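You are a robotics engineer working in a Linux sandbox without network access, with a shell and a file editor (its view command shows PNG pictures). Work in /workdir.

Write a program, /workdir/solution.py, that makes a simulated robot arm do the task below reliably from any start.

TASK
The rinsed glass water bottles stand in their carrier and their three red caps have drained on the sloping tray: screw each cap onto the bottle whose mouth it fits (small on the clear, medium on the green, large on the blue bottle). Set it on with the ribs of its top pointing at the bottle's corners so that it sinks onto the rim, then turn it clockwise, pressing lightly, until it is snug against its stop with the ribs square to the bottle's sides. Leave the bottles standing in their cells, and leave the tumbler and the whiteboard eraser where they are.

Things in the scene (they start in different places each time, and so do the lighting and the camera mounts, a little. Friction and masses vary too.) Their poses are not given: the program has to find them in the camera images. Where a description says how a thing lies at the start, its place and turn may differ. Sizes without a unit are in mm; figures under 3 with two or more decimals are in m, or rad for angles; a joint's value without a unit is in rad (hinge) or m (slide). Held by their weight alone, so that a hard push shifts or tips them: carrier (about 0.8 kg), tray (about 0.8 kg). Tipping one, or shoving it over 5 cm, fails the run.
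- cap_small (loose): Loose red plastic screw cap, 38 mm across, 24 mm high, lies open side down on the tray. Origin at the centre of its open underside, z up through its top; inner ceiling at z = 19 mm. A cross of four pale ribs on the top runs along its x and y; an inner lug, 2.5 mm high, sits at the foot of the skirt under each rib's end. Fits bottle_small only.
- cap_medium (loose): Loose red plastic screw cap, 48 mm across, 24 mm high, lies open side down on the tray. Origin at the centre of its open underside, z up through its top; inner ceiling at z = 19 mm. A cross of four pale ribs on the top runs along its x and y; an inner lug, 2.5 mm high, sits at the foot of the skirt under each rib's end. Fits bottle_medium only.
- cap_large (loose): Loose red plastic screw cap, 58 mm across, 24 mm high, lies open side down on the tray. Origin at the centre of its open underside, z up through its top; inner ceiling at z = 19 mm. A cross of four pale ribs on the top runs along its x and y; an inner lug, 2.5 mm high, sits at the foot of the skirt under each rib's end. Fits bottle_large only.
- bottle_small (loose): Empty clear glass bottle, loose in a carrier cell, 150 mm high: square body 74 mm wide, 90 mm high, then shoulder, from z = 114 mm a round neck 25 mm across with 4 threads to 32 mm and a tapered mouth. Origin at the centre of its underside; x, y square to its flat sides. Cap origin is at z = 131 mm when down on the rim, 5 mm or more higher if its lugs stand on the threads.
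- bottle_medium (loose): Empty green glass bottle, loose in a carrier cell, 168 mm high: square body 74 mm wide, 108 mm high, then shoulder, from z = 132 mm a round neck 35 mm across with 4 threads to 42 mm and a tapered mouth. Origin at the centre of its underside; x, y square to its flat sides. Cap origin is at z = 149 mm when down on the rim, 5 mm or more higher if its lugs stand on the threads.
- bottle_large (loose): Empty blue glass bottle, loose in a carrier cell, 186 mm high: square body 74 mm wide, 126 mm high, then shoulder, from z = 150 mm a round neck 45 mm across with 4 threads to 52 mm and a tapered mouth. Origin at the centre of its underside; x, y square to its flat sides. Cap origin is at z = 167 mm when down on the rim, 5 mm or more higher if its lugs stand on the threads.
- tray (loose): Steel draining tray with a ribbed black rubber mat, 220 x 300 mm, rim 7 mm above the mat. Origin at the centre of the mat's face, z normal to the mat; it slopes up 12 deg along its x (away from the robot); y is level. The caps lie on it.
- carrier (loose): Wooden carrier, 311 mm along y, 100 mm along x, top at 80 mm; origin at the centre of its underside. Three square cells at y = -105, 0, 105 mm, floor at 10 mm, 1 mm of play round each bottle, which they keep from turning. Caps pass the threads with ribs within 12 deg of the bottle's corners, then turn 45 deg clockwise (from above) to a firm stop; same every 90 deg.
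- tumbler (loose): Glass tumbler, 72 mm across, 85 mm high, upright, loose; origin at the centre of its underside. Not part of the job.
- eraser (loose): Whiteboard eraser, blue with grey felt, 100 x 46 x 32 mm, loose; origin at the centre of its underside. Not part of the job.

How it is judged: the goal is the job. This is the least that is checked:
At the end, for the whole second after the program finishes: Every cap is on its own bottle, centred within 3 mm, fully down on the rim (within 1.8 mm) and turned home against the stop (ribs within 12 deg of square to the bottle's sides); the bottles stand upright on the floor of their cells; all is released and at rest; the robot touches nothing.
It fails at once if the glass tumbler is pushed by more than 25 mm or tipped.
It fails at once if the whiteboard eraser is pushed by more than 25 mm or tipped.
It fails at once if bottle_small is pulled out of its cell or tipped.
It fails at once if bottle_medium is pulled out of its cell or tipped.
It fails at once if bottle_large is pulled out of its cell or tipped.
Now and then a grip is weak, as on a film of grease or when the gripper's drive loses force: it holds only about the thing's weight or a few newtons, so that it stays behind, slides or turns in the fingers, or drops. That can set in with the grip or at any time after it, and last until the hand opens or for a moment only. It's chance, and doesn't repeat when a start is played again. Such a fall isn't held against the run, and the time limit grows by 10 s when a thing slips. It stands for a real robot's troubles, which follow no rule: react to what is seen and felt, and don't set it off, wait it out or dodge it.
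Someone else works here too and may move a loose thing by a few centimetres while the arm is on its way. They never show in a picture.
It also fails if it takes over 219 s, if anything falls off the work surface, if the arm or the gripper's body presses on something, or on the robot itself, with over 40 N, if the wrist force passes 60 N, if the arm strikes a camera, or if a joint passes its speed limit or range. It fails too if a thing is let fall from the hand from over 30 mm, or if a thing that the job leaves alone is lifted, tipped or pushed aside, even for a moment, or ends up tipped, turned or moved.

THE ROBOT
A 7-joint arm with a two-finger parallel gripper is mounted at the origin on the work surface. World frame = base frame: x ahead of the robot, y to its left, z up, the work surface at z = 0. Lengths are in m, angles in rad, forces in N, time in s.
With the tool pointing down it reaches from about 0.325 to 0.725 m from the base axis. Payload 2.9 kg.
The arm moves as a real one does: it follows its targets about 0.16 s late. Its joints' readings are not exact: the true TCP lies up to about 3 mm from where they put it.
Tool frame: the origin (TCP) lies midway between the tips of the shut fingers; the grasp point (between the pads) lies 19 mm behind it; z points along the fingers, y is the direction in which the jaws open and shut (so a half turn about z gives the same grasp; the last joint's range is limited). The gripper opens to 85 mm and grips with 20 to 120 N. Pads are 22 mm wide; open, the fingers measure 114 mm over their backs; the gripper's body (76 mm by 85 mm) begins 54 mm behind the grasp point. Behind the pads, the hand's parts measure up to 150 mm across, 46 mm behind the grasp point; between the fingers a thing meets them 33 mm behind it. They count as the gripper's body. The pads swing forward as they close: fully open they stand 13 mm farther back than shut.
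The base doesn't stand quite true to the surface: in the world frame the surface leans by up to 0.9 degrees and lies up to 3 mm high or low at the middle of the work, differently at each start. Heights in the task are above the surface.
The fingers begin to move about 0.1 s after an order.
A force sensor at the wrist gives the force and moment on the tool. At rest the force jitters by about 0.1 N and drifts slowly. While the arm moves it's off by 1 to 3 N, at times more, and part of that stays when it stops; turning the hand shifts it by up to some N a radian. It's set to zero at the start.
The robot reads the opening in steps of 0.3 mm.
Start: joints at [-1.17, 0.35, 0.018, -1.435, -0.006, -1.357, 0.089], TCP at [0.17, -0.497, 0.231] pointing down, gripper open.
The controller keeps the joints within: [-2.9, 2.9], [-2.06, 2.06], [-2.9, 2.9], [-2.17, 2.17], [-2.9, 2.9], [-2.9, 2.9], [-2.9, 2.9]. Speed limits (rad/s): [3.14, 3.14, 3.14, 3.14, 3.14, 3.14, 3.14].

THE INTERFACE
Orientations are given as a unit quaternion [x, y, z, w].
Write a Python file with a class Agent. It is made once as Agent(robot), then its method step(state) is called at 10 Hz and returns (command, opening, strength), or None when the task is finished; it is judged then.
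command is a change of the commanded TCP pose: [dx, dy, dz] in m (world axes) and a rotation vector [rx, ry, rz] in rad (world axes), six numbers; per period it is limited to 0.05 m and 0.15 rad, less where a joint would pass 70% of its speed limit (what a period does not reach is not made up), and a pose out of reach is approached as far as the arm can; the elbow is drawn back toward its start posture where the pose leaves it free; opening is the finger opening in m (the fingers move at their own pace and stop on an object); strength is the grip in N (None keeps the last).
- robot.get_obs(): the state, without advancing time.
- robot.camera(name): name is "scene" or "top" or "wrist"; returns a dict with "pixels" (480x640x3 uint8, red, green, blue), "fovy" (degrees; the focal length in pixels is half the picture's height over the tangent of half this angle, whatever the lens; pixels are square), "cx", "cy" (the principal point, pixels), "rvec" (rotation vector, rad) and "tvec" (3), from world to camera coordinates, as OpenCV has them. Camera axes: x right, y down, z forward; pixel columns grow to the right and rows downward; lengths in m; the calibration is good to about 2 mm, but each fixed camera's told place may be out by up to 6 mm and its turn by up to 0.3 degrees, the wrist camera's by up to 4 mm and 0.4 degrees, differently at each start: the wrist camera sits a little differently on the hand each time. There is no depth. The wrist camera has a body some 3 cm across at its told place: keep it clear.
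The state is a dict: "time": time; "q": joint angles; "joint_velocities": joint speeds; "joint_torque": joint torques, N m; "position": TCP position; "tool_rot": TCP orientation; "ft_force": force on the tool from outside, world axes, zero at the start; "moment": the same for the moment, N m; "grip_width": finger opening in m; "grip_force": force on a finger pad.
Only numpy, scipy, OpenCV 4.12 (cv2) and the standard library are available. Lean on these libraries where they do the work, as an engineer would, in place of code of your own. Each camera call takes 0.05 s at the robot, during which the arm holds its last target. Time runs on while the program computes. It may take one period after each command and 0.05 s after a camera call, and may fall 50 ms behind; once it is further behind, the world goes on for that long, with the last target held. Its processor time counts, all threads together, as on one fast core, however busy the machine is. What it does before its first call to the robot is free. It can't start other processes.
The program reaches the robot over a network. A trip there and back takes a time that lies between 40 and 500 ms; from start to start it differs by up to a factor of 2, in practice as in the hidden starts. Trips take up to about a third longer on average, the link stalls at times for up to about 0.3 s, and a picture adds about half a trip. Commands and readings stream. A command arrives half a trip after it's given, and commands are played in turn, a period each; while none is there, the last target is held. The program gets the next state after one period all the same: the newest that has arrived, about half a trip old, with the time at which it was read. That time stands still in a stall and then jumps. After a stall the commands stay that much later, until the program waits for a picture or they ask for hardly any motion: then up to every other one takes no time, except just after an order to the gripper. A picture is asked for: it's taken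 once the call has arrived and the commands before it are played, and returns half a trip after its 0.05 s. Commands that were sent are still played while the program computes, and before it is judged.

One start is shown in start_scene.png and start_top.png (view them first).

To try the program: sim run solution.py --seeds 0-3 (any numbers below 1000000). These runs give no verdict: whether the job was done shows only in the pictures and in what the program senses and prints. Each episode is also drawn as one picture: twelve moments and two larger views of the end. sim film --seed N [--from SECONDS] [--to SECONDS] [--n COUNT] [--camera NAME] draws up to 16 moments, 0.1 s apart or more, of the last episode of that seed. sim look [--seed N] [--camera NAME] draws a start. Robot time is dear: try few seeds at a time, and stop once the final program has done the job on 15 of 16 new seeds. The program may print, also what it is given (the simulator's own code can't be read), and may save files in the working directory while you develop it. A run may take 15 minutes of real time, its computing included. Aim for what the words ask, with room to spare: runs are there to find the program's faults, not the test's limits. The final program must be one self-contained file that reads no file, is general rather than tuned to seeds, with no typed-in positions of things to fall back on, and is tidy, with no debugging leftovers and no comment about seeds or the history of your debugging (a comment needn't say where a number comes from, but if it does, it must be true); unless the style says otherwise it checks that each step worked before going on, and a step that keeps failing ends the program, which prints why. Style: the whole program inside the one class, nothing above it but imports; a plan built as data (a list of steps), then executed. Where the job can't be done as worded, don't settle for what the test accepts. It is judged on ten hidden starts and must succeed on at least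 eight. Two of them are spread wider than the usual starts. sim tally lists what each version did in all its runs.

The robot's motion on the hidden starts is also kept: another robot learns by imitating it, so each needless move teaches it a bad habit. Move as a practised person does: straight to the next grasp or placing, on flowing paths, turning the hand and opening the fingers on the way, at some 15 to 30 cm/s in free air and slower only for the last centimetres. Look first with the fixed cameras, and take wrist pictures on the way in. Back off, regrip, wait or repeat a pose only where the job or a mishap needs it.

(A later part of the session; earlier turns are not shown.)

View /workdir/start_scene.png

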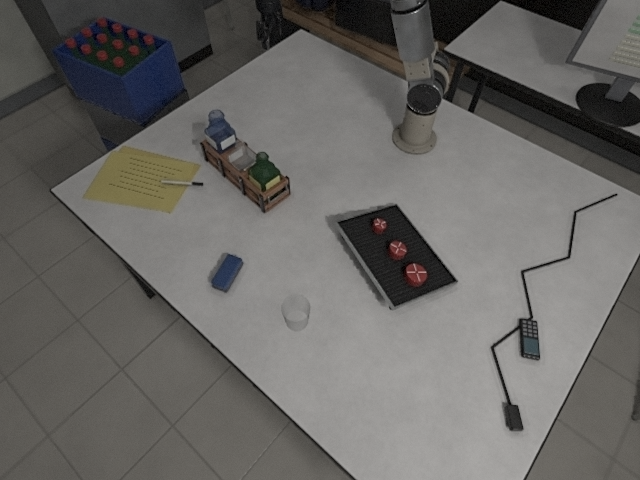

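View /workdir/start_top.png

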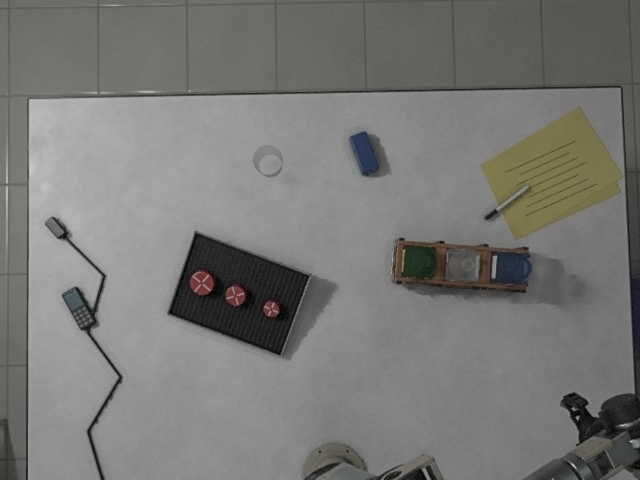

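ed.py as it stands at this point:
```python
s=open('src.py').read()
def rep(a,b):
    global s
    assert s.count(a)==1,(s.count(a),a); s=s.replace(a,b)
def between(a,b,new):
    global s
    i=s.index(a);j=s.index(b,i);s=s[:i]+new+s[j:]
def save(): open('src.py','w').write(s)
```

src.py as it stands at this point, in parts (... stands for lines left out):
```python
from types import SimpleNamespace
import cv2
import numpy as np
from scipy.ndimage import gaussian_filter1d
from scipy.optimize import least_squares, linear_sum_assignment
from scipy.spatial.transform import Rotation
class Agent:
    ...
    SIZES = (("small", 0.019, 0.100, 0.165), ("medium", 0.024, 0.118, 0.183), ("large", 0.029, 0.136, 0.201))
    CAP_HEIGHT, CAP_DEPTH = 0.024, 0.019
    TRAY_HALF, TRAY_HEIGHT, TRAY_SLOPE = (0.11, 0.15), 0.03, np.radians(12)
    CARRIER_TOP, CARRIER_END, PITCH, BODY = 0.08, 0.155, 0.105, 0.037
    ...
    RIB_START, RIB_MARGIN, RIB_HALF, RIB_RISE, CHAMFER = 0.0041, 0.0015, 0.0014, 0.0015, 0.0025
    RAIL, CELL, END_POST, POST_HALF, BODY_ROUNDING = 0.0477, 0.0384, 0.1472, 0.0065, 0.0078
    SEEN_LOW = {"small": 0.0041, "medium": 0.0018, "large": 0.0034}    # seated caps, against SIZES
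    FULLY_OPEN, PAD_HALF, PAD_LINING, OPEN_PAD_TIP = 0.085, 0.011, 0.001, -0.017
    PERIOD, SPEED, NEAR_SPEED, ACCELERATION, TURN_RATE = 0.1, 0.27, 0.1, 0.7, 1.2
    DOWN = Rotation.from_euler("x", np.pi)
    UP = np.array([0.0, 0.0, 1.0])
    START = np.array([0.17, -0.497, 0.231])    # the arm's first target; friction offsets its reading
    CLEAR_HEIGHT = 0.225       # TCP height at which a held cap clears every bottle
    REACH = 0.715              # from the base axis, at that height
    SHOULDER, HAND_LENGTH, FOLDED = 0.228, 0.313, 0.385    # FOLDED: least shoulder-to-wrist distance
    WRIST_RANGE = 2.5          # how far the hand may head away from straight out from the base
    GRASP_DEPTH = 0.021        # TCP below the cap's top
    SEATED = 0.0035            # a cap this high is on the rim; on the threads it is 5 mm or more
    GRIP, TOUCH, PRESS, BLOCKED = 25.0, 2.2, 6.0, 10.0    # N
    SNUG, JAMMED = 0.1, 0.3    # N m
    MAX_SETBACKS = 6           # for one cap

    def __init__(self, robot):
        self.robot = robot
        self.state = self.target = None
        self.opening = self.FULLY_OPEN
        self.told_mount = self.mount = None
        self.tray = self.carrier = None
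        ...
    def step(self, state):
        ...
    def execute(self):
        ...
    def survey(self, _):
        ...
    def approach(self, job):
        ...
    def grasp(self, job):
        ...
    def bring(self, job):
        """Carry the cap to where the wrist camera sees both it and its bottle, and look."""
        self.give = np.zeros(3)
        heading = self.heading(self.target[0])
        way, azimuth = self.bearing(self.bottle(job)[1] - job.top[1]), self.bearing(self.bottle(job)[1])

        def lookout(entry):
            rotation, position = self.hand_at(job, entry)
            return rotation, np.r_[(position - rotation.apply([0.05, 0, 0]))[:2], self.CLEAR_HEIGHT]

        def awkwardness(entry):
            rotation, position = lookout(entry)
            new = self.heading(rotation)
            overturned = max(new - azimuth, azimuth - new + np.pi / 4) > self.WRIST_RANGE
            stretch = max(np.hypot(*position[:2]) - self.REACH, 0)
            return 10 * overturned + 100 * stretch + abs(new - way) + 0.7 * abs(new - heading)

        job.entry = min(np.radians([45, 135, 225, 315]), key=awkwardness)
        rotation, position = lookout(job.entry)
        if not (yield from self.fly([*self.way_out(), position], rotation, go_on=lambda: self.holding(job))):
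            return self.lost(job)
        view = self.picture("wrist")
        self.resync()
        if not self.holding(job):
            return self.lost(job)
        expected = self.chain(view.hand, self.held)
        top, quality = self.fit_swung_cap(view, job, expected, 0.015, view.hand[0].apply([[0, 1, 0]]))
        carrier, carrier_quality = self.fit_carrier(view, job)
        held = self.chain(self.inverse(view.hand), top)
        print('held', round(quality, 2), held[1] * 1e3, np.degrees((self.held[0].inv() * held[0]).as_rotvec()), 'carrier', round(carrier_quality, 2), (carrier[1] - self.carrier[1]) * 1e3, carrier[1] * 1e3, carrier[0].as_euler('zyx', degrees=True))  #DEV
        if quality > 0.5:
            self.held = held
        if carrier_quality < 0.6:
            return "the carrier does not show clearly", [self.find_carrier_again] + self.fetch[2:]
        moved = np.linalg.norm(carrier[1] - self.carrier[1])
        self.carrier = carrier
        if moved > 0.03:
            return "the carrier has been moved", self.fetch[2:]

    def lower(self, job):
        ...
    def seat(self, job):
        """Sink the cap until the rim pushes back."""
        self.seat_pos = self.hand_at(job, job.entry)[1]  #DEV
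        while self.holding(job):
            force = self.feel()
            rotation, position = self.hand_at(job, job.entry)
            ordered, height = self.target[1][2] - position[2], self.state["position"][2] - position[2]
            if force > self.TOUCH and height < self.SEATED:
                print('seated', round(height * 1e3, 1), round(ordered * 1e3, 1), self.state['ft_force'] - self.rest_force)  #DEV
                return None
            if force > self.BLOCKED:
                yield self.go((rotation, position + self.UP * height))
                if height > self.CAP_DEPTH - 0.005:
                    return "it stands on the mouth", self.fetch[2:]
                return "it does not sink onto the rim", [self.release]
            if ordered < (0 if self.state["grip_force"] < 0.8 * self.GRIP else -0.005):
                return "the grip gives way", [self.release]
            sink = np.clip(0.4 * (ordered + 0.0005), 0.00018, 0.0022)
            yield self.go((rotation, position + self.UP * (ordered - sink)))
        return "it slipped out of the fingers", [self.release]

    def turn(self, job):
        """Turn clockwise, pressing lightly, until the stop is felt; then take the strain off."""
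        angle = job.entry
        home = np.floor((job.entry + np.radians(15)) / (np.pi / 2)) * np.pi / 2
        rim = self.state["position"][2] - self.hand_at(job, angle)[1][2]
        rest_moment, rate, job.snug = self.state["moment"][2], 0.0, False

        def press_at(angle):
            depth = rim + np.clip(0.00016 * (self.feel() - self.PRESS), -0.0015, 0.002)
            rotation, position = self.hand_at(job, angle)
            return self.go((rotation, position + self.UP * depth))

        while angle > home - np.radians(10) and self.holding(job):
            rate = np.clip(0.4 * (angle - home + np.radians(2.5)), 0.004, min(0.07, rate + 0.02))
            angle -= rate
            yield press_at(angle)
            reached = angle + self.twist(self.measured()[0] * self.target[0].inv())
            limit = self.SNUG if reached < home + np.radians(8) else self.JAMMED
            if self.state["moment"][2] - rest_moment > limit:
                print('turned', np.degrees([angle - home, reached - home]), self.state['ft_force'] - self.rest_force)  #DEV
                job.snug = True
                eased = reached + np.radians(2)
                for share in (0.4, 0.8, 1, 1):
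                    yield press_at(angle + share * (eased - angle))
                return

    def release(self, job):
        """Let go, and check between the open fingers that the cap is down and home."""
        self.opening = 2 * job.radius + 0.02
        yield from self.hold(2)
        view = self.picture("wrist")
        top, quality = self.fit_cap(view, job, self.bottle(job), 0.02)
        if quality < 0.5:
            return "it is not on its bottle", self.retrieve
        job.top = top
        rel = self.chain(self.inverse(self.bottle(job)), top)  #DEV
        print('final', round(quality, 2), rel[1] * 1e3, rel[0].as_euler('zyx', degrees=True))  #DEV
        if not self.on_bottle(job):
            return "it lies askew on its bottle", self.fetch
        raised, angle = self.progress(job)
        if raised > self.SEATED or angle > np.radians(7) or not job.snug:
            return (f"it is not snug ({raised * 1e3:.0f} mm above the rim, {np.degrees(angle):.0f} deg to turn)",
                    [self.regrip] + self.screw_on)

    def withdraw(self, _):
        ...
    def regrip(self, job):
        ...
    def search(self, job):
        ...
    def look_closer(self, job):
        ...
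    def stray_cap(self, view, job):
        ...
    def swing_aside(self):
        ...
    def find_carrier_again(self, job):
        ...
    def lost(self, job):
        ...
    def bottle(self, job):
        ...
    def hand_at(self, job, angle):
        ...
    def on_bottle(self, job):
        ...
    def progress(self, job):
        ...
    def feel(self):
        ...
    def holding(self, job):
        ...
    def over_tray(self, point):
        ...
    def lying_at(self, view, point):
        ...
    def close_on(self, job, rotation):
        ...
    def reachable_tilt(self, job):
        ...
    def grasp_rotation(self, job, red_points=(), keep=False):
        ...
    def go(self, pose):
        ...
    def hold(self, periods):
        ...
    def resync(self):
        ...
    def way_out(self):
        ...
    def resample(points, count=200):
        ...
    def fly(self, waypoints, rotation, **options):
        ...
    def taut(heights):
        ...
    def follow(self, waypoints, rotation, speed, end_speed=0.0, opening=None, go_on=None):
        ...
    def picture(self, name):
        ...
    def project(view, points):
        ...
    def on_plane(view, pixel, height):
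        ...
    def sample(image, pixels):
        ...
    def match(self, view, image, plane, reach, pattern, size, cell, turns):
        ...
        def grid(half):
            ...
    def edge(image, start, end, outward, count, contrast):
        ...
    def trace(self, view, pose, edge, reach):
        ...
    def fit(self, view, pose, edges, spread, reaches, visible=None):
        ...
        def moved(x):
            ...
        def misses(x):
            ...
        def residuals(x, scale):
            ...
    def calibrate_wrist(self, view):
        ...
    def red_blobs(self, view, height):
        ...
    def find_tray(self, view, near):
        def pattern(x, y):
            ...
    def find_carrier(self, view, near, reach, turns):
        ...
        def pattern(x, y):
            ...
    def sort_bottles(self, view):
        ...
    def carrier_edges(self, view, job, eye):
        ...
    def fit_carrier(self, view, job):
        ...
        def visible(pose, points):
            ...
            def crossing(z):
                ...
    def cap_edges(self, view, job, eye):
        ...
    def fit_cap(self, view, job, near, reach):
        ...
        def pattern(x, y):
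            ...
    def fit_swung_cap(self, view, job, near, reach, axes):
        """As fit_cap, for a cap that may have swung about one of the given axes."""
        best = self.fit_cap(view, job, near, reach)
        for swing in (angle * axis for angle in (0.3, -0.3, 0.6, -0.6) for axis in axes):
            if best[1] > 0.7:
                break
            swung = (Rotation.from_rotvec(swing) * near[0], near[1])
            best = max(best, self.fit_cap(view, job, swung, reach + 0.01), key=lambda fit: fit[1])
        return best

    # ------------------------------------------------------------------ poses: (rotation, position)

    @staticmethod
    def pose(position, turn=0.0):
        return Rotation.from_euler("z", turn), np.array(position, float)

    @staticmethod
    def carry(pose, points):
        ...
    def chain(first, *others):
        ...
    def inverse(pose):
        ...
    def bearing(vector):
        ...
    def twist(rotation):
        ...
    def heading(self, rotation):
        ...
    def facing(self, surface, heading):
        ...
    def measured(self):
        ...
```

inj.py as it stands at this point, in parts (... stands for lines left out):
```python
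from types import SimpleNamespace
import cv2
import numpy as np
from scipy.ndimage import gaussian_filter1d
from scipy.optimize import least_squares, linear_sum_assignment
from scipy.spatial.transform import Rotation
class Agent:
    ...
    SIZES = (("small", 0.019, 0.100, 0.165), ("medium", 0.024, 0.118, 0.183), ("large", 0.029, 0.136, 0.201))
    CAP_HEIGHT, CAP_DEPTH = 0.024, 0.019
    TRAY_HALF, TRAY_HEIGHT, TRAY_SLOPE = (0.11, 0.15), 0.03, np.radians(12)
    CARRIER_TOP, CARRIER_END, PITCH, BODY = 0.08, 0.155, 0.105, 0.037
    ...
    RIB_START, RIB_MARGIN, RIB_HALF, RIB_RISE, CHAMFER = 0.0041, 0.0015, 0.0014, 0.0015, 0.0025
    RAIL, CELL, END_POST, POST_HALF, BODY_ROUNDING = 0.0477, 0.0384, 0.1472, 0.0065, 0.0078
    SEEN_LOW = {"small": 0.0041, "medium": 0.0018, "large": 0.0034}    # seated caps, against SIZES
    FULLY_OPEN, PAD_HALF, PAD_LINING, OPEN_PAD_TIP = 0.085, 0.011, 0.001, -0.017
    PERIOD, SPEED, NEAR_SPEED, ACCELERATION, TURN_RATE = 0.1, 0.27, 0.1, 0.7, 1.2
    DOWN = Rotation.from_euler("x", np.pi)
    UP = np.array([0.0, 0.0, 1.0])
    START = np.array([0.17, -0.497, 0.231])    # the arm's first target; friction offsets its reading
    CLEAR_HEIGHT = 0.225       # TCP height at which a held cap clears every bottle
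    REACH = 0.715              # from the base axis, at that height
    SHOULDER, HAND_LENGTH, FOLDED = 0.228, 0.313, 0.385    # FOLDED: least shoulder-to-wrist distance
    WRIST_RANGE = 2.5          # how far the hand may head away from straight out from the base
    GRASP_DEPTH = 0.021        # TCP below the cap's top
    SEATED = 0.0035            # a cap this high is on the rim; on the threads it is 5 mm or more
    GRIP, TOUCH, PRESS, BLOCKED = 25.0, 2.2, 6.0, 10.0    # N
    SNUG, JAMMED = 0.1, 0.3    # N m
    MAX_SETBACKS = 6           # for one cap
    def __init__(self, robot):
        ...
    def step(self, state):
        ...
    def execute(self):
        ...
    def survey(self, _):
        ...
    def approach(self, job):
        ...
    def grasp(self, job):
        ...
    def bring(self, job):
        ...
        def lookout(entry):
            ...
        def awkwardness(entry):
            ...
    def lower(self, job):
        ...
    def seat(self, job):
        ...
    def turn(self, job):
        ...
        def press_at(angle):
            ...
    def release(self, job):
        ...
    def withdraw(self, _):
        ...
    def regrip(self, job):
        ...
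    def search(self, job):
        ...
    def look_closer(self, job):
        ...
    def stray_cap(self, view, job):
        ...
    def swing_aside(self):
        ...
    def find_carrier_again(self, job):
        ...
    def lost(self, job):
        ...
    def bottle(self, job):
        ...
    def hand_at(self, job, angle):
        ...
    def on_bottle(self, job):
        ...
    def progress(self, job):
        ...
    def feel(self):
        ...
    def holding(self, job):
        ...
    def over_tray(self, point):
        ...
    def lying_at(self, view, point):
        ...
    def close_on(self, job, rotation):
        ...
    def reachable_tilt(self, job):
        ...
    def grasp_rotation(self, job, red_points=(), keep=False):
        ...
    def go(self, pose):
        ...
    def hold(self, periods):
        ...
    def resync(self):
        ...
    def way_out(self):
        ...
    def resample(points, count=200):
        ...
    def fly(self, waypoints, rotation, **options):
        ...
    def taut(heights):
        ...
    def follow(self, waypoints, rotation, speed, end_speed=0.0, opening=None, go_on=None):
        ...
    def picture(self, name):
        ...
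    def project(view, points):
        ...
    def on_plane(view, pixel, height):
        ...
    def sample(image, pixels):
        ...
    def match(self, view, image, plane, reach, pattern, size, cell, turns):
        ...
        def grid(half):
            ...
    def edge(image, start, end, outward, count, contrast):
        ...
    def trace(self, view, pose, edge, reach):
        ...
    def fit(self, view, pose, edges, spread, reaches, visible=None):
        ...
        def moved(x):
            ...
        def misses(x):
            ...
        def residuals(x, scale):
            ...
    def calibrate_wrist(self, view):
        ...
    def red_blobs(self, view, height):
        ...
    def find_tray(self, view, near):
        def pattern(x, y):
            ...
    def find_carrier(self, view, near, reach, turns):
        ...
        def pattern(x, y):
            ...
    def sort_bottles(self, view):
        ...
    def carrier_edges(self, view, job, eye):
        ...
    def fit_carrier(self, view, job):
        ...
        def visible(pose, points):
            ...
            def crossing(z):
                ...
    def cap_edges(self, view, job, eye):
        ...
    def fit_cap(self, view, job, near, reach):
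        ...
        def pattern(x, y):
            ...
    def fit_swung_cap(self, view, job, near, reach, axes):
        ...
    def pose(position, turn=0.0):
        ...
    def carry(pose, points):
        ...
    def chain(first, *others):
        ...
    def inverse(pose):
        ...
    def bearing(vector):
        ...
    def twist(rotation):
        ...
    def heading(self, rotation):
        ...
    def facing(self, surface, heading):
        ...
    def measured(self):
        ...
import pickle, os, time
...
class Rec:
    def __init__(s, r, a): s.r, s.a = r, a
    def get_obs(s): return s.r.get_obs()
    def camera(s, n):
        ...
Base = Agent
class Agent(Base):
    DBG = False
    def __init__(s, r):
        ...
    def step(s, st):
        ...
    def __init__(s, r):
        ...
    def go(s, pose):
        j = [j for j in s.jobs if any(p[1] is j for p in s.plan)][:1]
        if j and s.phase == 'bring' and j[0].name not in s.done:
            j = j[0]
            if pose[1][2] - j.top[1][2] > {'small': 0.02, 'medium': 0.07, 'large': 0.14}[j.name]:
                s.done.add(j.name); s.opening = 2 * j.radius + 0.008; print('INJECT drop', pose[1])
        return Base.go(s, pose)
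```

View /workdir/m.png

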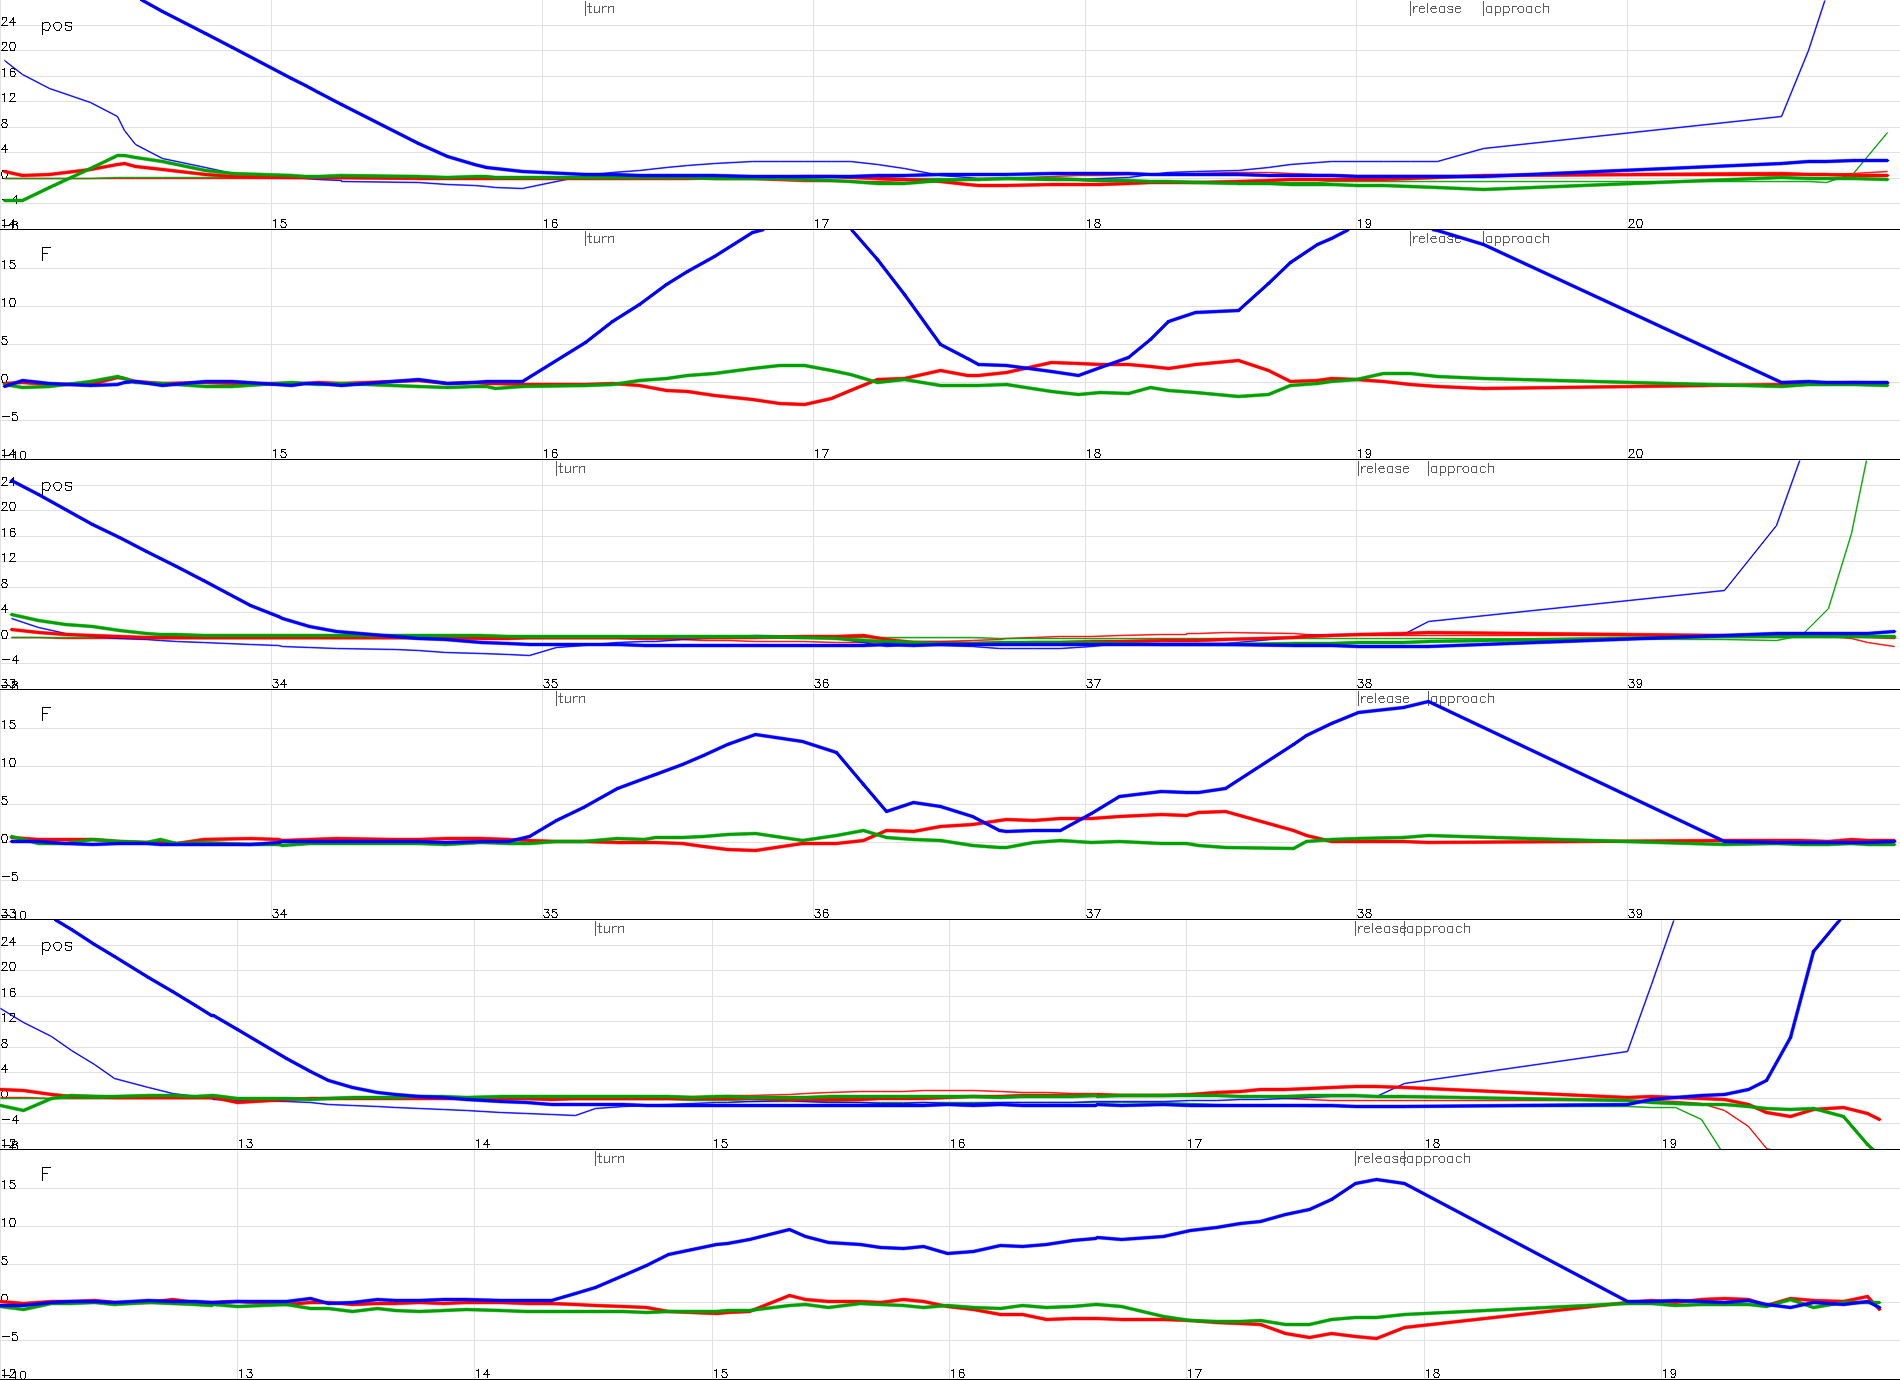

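```bash
cd /workdir; python - <<'E'
from ed import *
import ed
rep('''        expected = self.chain(view.hand, self.held)
        top, quality = self.fit_swung_cap(view, job, expected, 0.015, view.hand[0].apply([[0, 1, 0]]))
        carrier, carrier_quality = self.fit_carrier(view, job)
        held = self.chain(self.inverse(view.hand), top)
        print('held', round(quality, 2), held[1] * 1e3, np.degrees((self.held[0].inv() * held[0]).as_rotvec()), 'carrier', round(carrier_quality, 2), (carrier[1] - self.carrier[1]) * 1e3, carrier[1] * 1e3, carrier[0].as_euler('zyx', degrees=True))  #DEV
        if quality > 0.5:
            self.held = held
        if carrier_quality < 0.6:
''','''        self.held = self.fit_held_cap(view, job)
        carrier, quality = self.fit_carrier(view, job)
        print('carrier', round(quality, 2), (carrier[1] - self.carrier[1]) * 1e3, carrier[1] * 1e3, carrier[0].as_euler('zyx', degrees=True))  #DEV
        if quality < 0.6:
''')
rep('''            if ordered < (0 if self.state["grip_force"] < 0.8 * self.GRIP else -0.005):
                return "the grip gives way", [self.release]
''','''            if ordered < 0 and self.state["grip_force"] < 0.8 * self.GRIP:
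                return "the grip is weak", [self.release]
            if ordered < -0.005:
                slid = self.held[1][2] - self.fit_held_cap(self.picture("wrist"), job)[1][2]
                if slid > 0.0015:
                    return "it slides in the fingers", [self.release]
                return "the rim is not under it", self.fetch[2:]
''')
rep('''        return best

''','''        return best

    def fit_held_cap(self, view, job):
        """Pose of the held cap in the hand; the last known one if it does not show clearly."""
        expected = self.chain(view.hand, self.held)
        top, quality = self.fit_swung_cap(view, job, expected, 0.015, view.hand[0].apply([[0, 1, 0]]))
        print('held', round(quality, 2), self.chain(self.inverse(view.hand), top)[1] * 1e3)  #DEV
        return self.chain(self.inverse(view.hand), top) if quality > 0.5 else self.held

''')
rep('''            depth = rim + np.clip(0.00016 * (self.feel() - self.PRESS), -0.0015, 0.002)
''','''            relief = 0.001 * (1 - rate / 0.07)    # the arm presses harder while it turns slowly
            depth = rim + np.clip(0.00013 * (self.feel() - self.PRESS) + relief, -0.0015, 0.002)
''')
save()
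E
cat > inj1.part <<'E'
    def approach(s, job):
        if not hasattr(job, 'inj'):
            job.inj = 1
            d = {'small': (0, .035, 0), 'medium': (-.04, 0, 0), 'large': (.03, -.03, 0)}[job.name]
            job.top = s.chain(job.top, s.pose(d))
            s.carrier = s.chain(s.carrier, s.pose(*{'small': ((0, .04, 0), .1), 'medium': ((-.025, 0, 0), -.1), 'large': ((.05, -.045, 0), .15)}[job.name]))
        return (yield from Base.approach(s, job))
E
cat > inj2.part <<'E'
    def lower(s, job):
        if not hasattr(job, 'inj'):
            job.inj = 1
            s.carrier = s.chain(s.carrier, s.pose({'small': (0.008, 0, 0), 'medium': (0, .02, 0), 'large': (-.075, 0, 0)}[job.name]))
        return (yield from Base.lower(s, job))
E
cat src.py dev.part inj1.part > inj.py; sim run inj.py --seeds 18 | grep -v 'bias\|drawn\|printed'; cat src.py dev.part inj2.part > inj.py; sim run inj.py --seeds 19 | grep -v 'bias\|drawn\|printed'
```

```text
seed 18: ran (65.17 s, 0.49 s of it while the program computed)
  peaks (forces smoothed over 0.04 s; joint_speed as a share of its limit): {'wrist_N': 19.72, 'joint_speed': 0.3}
    cal 1.0 [ 170. -497.  231.] 0.9410229921340942 0.5347297191619873
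    cap small 0.73 [ 14.4  -36.99   3.99] [592.86 -27.73  57.  ]
    held 0.89 [ -0.67   0.58 -20.11]
    carrier 0.85 [ -8.13 -40.51   1.69] [466.9  274.24  81.69] [-10.2    0.     0.22]
    11.7 s, small cap: the carrier has been moved.
    held 0.88 [ -0.61   0.57 -20.13]
    carrier 0.92 [0.63 0.06 0.66] [467.52 274.3   82.34] [-10.25  -0.03   0.41]
    seated -0.3 -2.0 [-0.6  -1.93  3.36]
    turned [-4.39 -2.75] [-3.39 -3.98 10.59]
    final 0.84 [ 0.04 -1.97  0.21] [ 3.7   0.01 -0.16]
    cap medium 0.91 [37.76 11.88 14.3 ] [ 630.85 -108.13   58.98]
    held 0.89 [ -0.93   0.39 -18.71]
    carrier 0.88 [25.01 -5.49  0.95] [467.94 273.25  83.32] [-10.28  -0.68   0.4 ]
    33.9 s, medium cap: the grip is weak.
    final 0.89 [ 1.11 -1.41 -1.14] [-45.12   0.08   0.01]
    35.1 s, medium cap: it is not snug (-1 mm above the rim, 45 deg to turn).
    seated -0.6 1.0 [-0.11  0.69  7.37]
    turned [-6.23 -4.03] [-2.27 -0.31 17.23]
    final 0.88 [-0.97  0.75 -0.97] [-1.66  0.03  0.01]
    cap large 0.9 [-37.73  11.35  -0.5 ] [ 667.15 -190.76   58.79]
    held 0.89 [ -0.89   0.29 -20.01]
    carrier 0.95 [-43.77  55.39  -2.29] [466.18 273.87  81.14] [-10.27   0.     1.32]
    51.6 s, large cap: the carrier has been moved.
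    held 0.89 [ -0.84   0.27 -20.1 ]
    carrier 0.83 [-0.99  0.1   0.92] [465.2  273.97  82.06] [-10.    -0.26   0.85]
    seated -0.3 -2.6 [-1.7  -0.81  3.93]
    turned [-5.08 -2.62] [-3.24 -0.89 15.46]
    final 0.9 [-0.18  1.65 -0.22] [-1.48 -0.18 -0.2 ]
    All three caps are screwed on.
    grasp Fz -0.5..0.9 lat 1.6; bring Fz -1.8..19.2 lat 4.3; seat Fz -1.1..1.8 lat 2.4; turn Fz 3.3..17.9 lat 5.3; WEAK at 31.2 +3.4 g=8.9; 
    saved r2089741
1 run
seed 19: ran (75.0 s, 0.81 s of it while the program computed)
  peaks (forces smoothed over 0.04 s; joint_speed as a share of its limit): {'wrist_N': 19.25, 'joint_speed': 0.4}
    cal 1.0 [ 170. -497.  231.] 0.9223105907440186 0.3267795443534851
    cap small 0.98 [-4.62 -6.14  0.26] [ 509.55 -197.72   53.95]
    held 0.91 [ -0.8    0.26 -20.52]
    carrier 0.91 [-4.05 -3.94  3.72] [544.49 329.97  83.72] [-10.53  -0.22   0.11]
    12.9 s, small cap: it stands on the mouth.
    held 0.92 [  0.78   0.28 -22.84]
    carrier 0.69 [-7.79  1.21 -0.55] [544.56 329.72  83.2 ] [-10.64   0.09   0.61]
    seated -0.2 -2.2 [ 0.45 -1.19  3.24]
    turned [-5.08 -3.3 ] [-2.63 -4.6  10.27]
    final 0.91 [-2.02  0.24 -1.17] [ 1.28 -0.03 -0.12]
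    cap medium 0.97 [-3.   -5.85  1.68] [ 509.04 -122.99   54.92]
    held 0.82 [ -1.51   0.09 -19.87]
    carrier 0.84 [1.78 0.71 0.07] [546.34 330.43  83.27] [-11.08  -0.08   1.05]
    34.7 s, medium cap: it stands on the mouth.
    held 0.86 [ -0.59   0.04 -21.05]
    carrier 0.94 [ -4.43 -19.52  -0.1 ] [545.76 330.54  83.53] [-11.1   -0.85   0.56]
    seated 3.2 -0.4 [-0.09 -1.28  3.08]
    turned [-4.16 -3.21] [-0.67 -0.16 -3.73]
    final 0.91 [ 1.19 -0.99 -1.95] [ 1.22 -0.05 -0.03]
    cap large 0.98 [-3.72 -7.53 -0.01] [ 511.64 -289.2    53.93]
    held 0.86 [ -1.83   0.21 -19.8 ]
    carrier 0.84 [1.93 0.06 1.37] [547.69 330.59  84.91] [-11.06  -0.17   0.82]
    held 0.89 [ -1.88   0.2  -19.8 ]
    58.2 s, large cap: the rim is not under it.
    held 0.9 [ -1.87   0.21 -19.82]
    carrier 0.16 [ 55.42 -10.06  -1.48] [529.5  334.92  83.41] [-4.17 -0.31  1.09]
    59.9 s, large cap: the carrier does not show clearly.
    held 0.88 [ -1.8    0.2  -19.88]
    carrier 0.82 [-1.09 -2.72 -0.23] [547.99 330.27  84.67] [-11.05   0.16   0.49]
    seated -0.9 -1.8 [-1.32 -0.83  2.32]
    turned [-3.02 -1.39] [-0.68 -0.34  0.19]
    final 0.86 [-2.5  -1.41 -1.04] [ 0.68 -0.44  0.15]
    All three caps are screwed on.
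    grasp Fz -0.0..1.5 lat 1.2; bring Fz -1.2..19.4 lat 4.3; seat Fz -0.6..14.8 lat 2.5; turn Fz -4.1..18.3 lat 6.9; 
    saved r2105800
1 run
```

```bash
cd /workdir; python pl.py r2105800 36 46; cp m.png m1.png; python pl.py r2105800 66 76; cp m.png m2.png; python -c "
import cv2,numpy as np
cv2.imwrite('m.png',np.vstack([cv2.imread(f)[:690] for f in ('m1.png','m2.png')]))"
```

View /workdir/m.png

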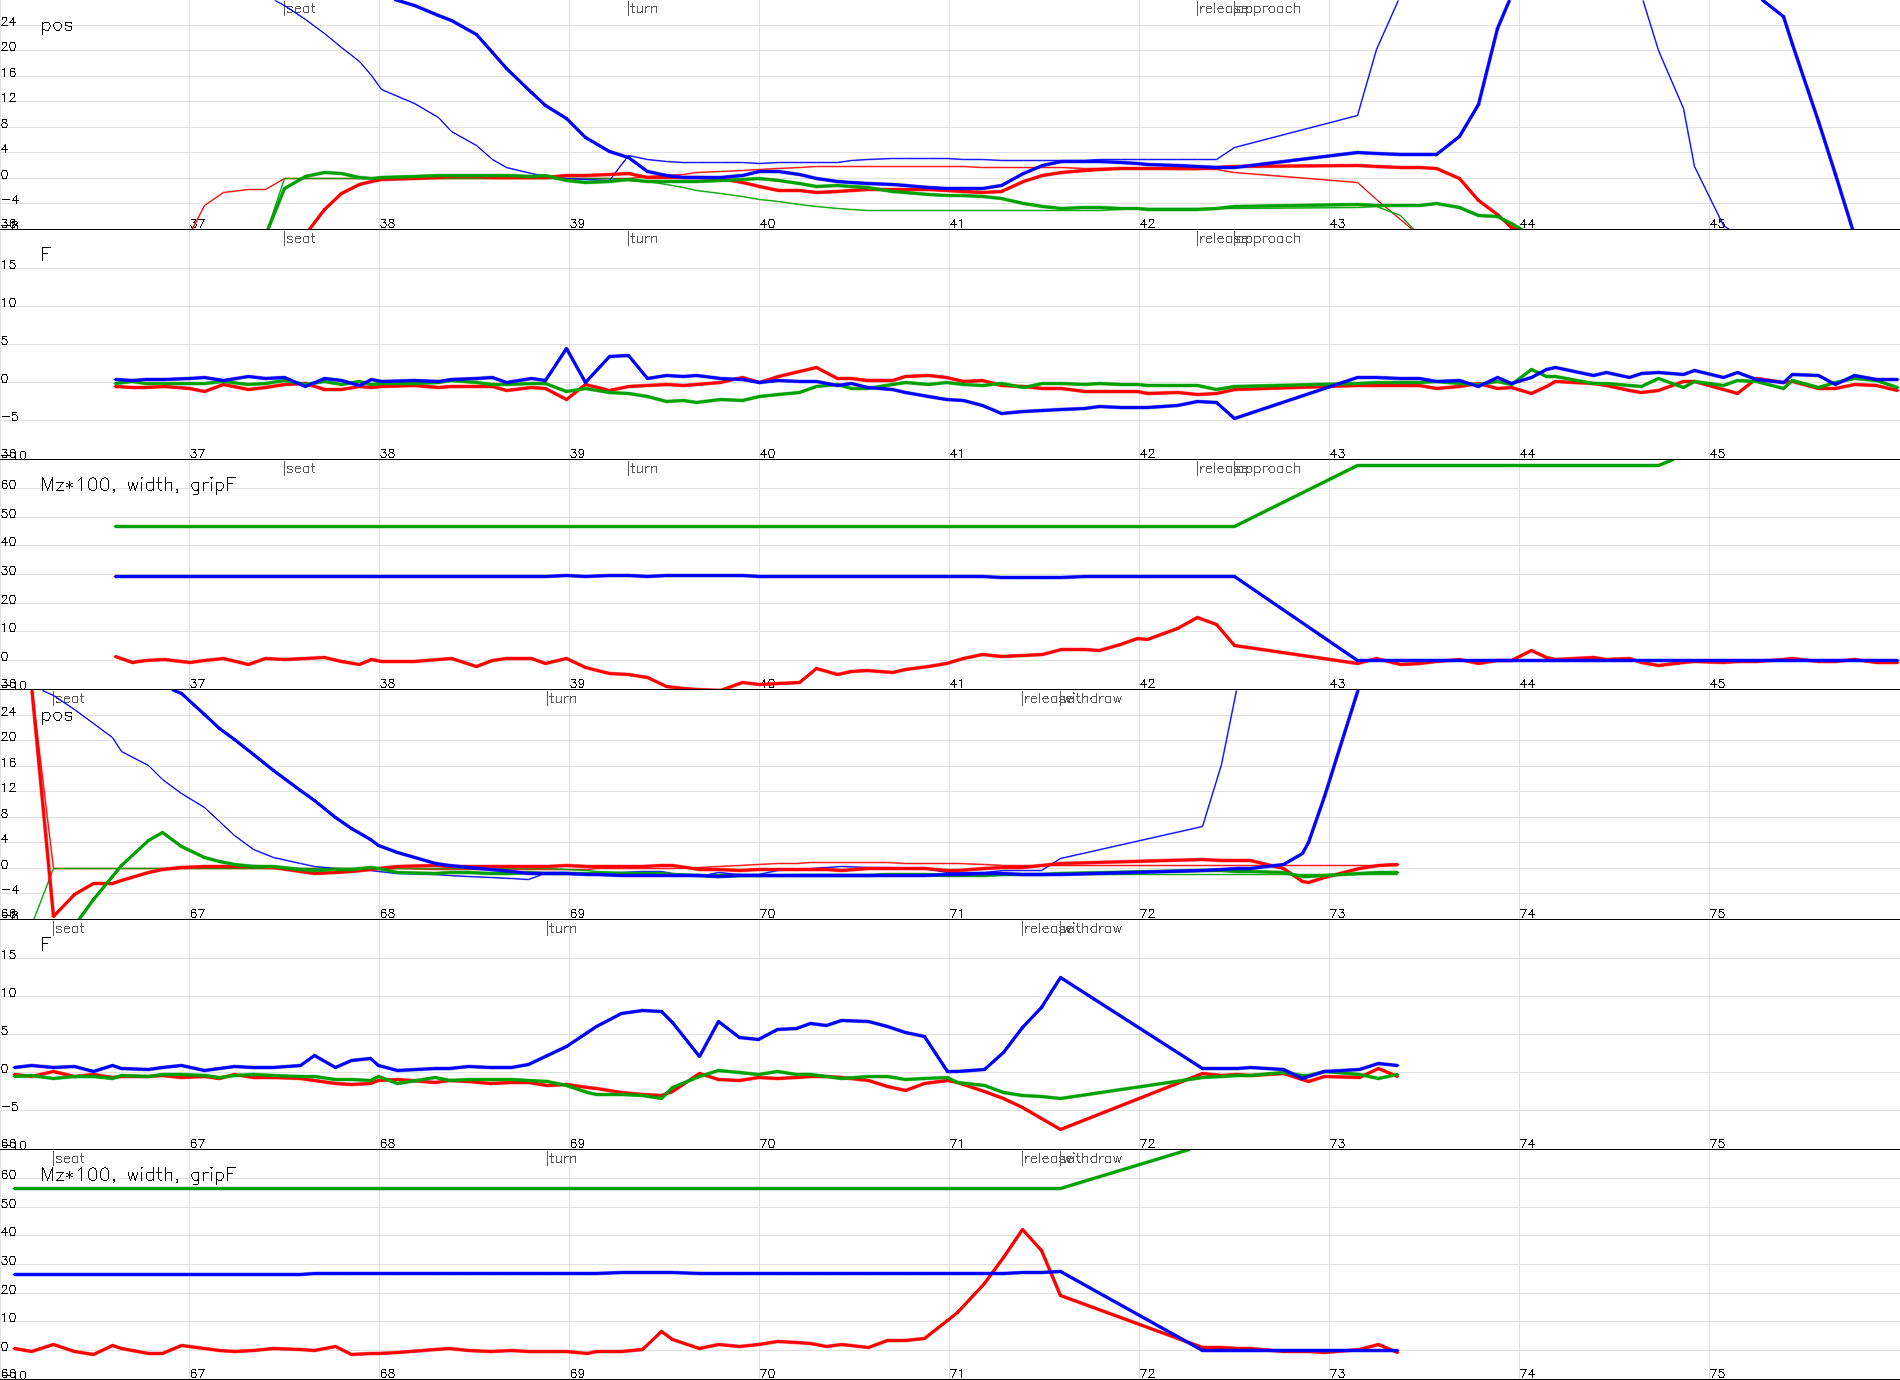

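```bash
cd /workdir; python - <<'E'
from ed import *
import ed
between("    def turn(self, job):","    def release(self, job):",'''    def turn(self, job):
        """Turn clockwise, pressing lightly, until the stop is felt; then take the strain off."""
        angle = job.entry
        home = np.floor((job.entry + np.radians(15)) / (np.pi / 2)) * np.pi / 2
        rest_moment, rate, rim, job.snug = self.state["moment"][2], 0.0, np.inf, False

        def press_at(angle):
            nonlocal rim
            relief = 0.001 * (1 - rate / self.SCREW_STEP)    # the arm presses harder while it turns slowly
            lift = np.clip(0.00013 * (self.feel() - self.PRESS) + relief, -0.0015, 0.002)
            rotation, position = self.hand_at(job, angle)
            rim = min(rim, self.state["position"][2] - position[2])
            return self.go((rotation, position + self.UP * (rim + lift)))

        while angle > home - np.radians(10) and self.holding(job):
            rate = np.clip(0.4 * (angle - home + np.radians(2.5)), 0.004, min(self.SCREW_STEP, rate + 0.02))
            angle -= rate
            yield press_at(angle)
            reached = angle + self.twist(self.measured()[0] * self.target[0].inv())
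            limit = self.SNUG if reached < home + np.radians(8) else self.JAMMED
            if self.state["moment"][2] - rest_moment > limit:
                print('turned', np.degrees([angle - home, reached - home]), self.state['ft_force'] - self.rest_force)  #DEV
                job.snug = True
                eased = reached + np.radians(2)
                for share in (0.4, 0.8, 1, 1):
                    yield press_at(angle + share * (eased - angle))
                break

''')
rep('''    SNUG, JAMMED = 0.1, 0.3    # N m
''','''    SNUG, JAMMED = 0.1, 0.3    # N m
    SCREW_STEP = 0.07          # rad per period
''')
save()
E
cat > inj3.part <<'E'
    def go(s, pose):
        j = [j for j in s.jobs if any(p[1] is j for p in s.plan)][:1]
        if j and not hasattr(j[0], 'inj'):
            j = j[0]
            if s.phase == 'seat' and pose[1][2] - s.seat_pos[2] < {'small': 0.026, 'medium': 0.018, 'large': 0.01}[j.name]:
                j.inj = 1; s.opening = 2 * j.radius + 0.012; print('INJECT drop', pose[1])
        return Base.go(s, pose)
E
cat src.py dev.part inj3.part > inj.py; sim run inj.py --seeds 20 | grep -v 'bias\|drawn\|printed'; cat src.py dev.part > dev.py; sim run dev.py --seeds 134,157 | grep -v 'bias\|drawn\|printed'
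```

```text
seed 20: ran (54.99 s, 0.35 s of it while the program computed)
  peaks (forces smoothed over 0.04 s; joint_speed as a share of its limit): {'wrist_N': 17.17, 'joint_speed': 0.3}
    cal 1.0 [ 170. -497.  231.] 0.9247211813926697 0.5340405702590942
    cap small 0.95 [1.66 8.53 4.42] [ 390.51 -365.97   58.78]
    held 0.91 [ -1.69   0.22 -20.93]
    carrier 0.93 [3.94 6.94 1.92] [547.59 100.47  81.92] [-0.24 -0.09 -0.08]
    INJECT drop [ 0.55 -0.    0.17]
    11.3 s, small cap: it slipped out of the fingers.
    final 0.87 [-0.98 -6.7  -0.3 ] [-47.45   2.27  12.16]
    12.2 s, small cap: it is not snug (-0 mm above the rim, 43 deg to turn).
    seated -0.0 0.4 [-1.04  1.08  6.38]
    turned [-4.16 -2.76] [-2.31  4.84  5.2 ]
    final 0.91 [1.27 5.16 0.61] [ 3.6  -0.09 -0.05]
    cap medium 0.95 [2.66 8.12 5.22] [ 415.84 -194.72   58.33]
    held 0.88 [ -1.15   0.2  -19.8 ]
    carrier 0.99 [-0.09  6.5  -2.01] [546.49 100.27  79.9 ] [ 0.02 -0.15  0.12]
    INJECT drop [0.55 0.1  0.18]
    27.9 s, medium cap: it slipped out of the fingers.
    final 0.88 [-0.89 -0.3   0.14] [42.16 -0.08 -0.06]
    28.7 s, medium cap: it is not snug (0 mm above the rim, 42 deg to turn).
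    seated 0.7 1.1 [ 0.03 -0.01  2.76]
    turned [-5.08 -3.43] [-0.78  0.47 13.96]
    final 0.82 [-0.46  1.04  0.19] [-1.85 -0.26 -0.05]
    cap large 0.96 [2.84 7.81 5.78] [ 403.8  -280.25   59.48]
    held 0.83 [ -1.24   0.15 -19.8 ]
    carrier 0.87 [-1.4   0.35  1.45] [544.2  100.32  81.35] [ 0.1  -0.3  -0.09]
    INJECT drop [0.54 0.21 0.19]
    45.9 s, large cap: it slipped out of the fingers.
    final 0.89 [ 0.62 -0.25 -0.34] [-43.47   0.03  -0.21]
    46.8 s, large cap: it is not snug (-0 mm above the rim, 47 deg to turn).
    seated 0.2 1.0 [0.98 0.68 7.01]
    turned [-3.94 -1.6 ] [ 0.17 -0.25  9.92]
    final 0.83 [-0.28  1.32 -0.2 ] [ 0.13 -0.11 -0.  ]
    All three caps are screwed on.
    grasp Fz -0.7..0.9 lat 1.1; bring Fz -1.8..12.0 lat 4.1; seat Fz -0.9..0.5 lat 1.3; turn Fz -1.4..16.9 lat 5.3; 
    saved r2121269
1 run
seed 134: ran (56.22 s, 0.33 s of it while the program computed)
  peaks (forces smoothed over 0.04 s; joint_speed as a share of its limit): {'wrist_N': 14.98, 'joint_speed': 0.43}
    cal 1.0 [ 170. -497.  231.] 0.9191137552261353 0.5943095684051514
    cap small 0.98 [ 4.75  7.55 -1.2 ] [ 642.9  -114.35   51.66]
    held 0.88 [ -1.34   0.31 -20.1 ]
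    carrier 0.89 [-0.04  7.28  2.73] [403.13 176.42  82.73] [5.78 0.02 0.55]
    seated -0.1 -1.7 [-0.27 -1.35  5.22]
    turned [-4.85 -2.47] [-1.89 -3.2  11.07]
    final 0.92 [ 0.29 -0.6  -0.34] [ 1.34  0.17 -0.14]
    cap medium 0.96 [ 6.49  7.61 -0.05] [640.47 -34.34  52.52]
    held 0.86 [ -0.92   0.37 -20.06]
    carrier 0.95 [ 3.61  0.81 -0.13] [406.74 177.23  82.6 ] [5.88 0.73 0.69]
    seated -1.8 -3.5 [ 0.82 -0.86  2.66]
    turned [-4.39 -2.13] [ 0.62 -1.42  5.71]
    final 0.88 [-0.55 -1.43 -0.84] [-0.28  0.12  0.14]
    cap large 0.93 [ 5.67  6.84 -1.59] [ 647.96 -203.52   51.49]
    held 0.86 [ -0.94   0.38 -19.56]
    carrier 0.89 [-1.46  0.09 -0.36] [405.28 177.32  82.24] [5.84 0.91 1.04]
    seated 0.2 -1.7 [-1.04 -0.8   2.82]
    turned [-4.62 -1.75] [-0.38 -0.41  7.33]
    final 0.9 [-0.67 -0.78  1.47] [-0.57 -0.01 -0.21]
    All three caps are screwed on.
    grasp Fz -0.4..1.0 lat 1.2; bring Fz -1.5..14.9 lat 3.5; seat Fz -0.4..3.5 lat 1.4; turn Fz 2.5..14.7 lat 4.0; 
    saved r2132531
seed 157: ran (55.3 s, 0.3 s of it while the program computed)
  peaks (forces smoothed over 0.04 s; joint_speed as a share of its limit): {'wrist_N': 20.62, 'joint_speed': 0.3}
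    cal 1.0 [ 170. -497.  231.] 0.9221797585487366 0.588956356048584
    cap small 0.92 [3.54 9.87 1.95] [ 443.53 -173.05   55.32]
    held 0.82 [ -0.44   0.17 -19.7 ]
    carrier 0.97 [0.26 8.84 0.95] [609.49 241.37  80.95] [-7.53 -0.14  0.4 ]
    seated -0.7 -2.6 [-0.51 -1.6   2.57]
    turned [-5.08 -2.63] [-3.68 -2.65 13.33]
    final 0.9 [-1.62  1.18 -0.52] [ 2.49 -0.32  0.03]
    cap medium 0.95 [3.64 9.57 2.84] [447.28 -81.28  55.61]
    held 0.88 [ -2.14   0.03 -19.32]
    carrier 0.9 [ 1.37 -0.28  1.13] [610.86 241.09  82.09] [-7.48  0.14  0.75]
    seated -1.9 -4.0 [-0.97 -1.2   2.29]
    turned [-3.71 -1.71] [-1.19 -0.81  7.69]
    final 0.85 [-1.44  0.33 -0.65] [ 0.13 -0.15 -0.05]
    cap large 0.93 [3.32 9.6  2.88] [450.22   0.01  55.15]
    held 0.85 [ -1.9    0.07 -19.64]
    carrier 0.97 [-2.51  0.33 -2.5 ] [608.35 241.42  79.59] [-7.32 -0.29  0.62]
    seated -0.6 -2.4 [-1.47 -1.51  2.68]
    turned [-3.71 -1.92] [ 0.44 -1.73  6.74]
    final 0.83 [-1.17  1.   -0.32] [ 2.22 -0.24 -0.02]
    All three caps are screwed on.
    grasp Fz 0.1..1.6 lat 1.9; bring Fz -1.3..9.4 lat 3.1; seat Fz -0.0..3.3 lat 1.8; turn Fz 2.8..17.4 lat 7.5; 
    saved r2132434
2 run
```

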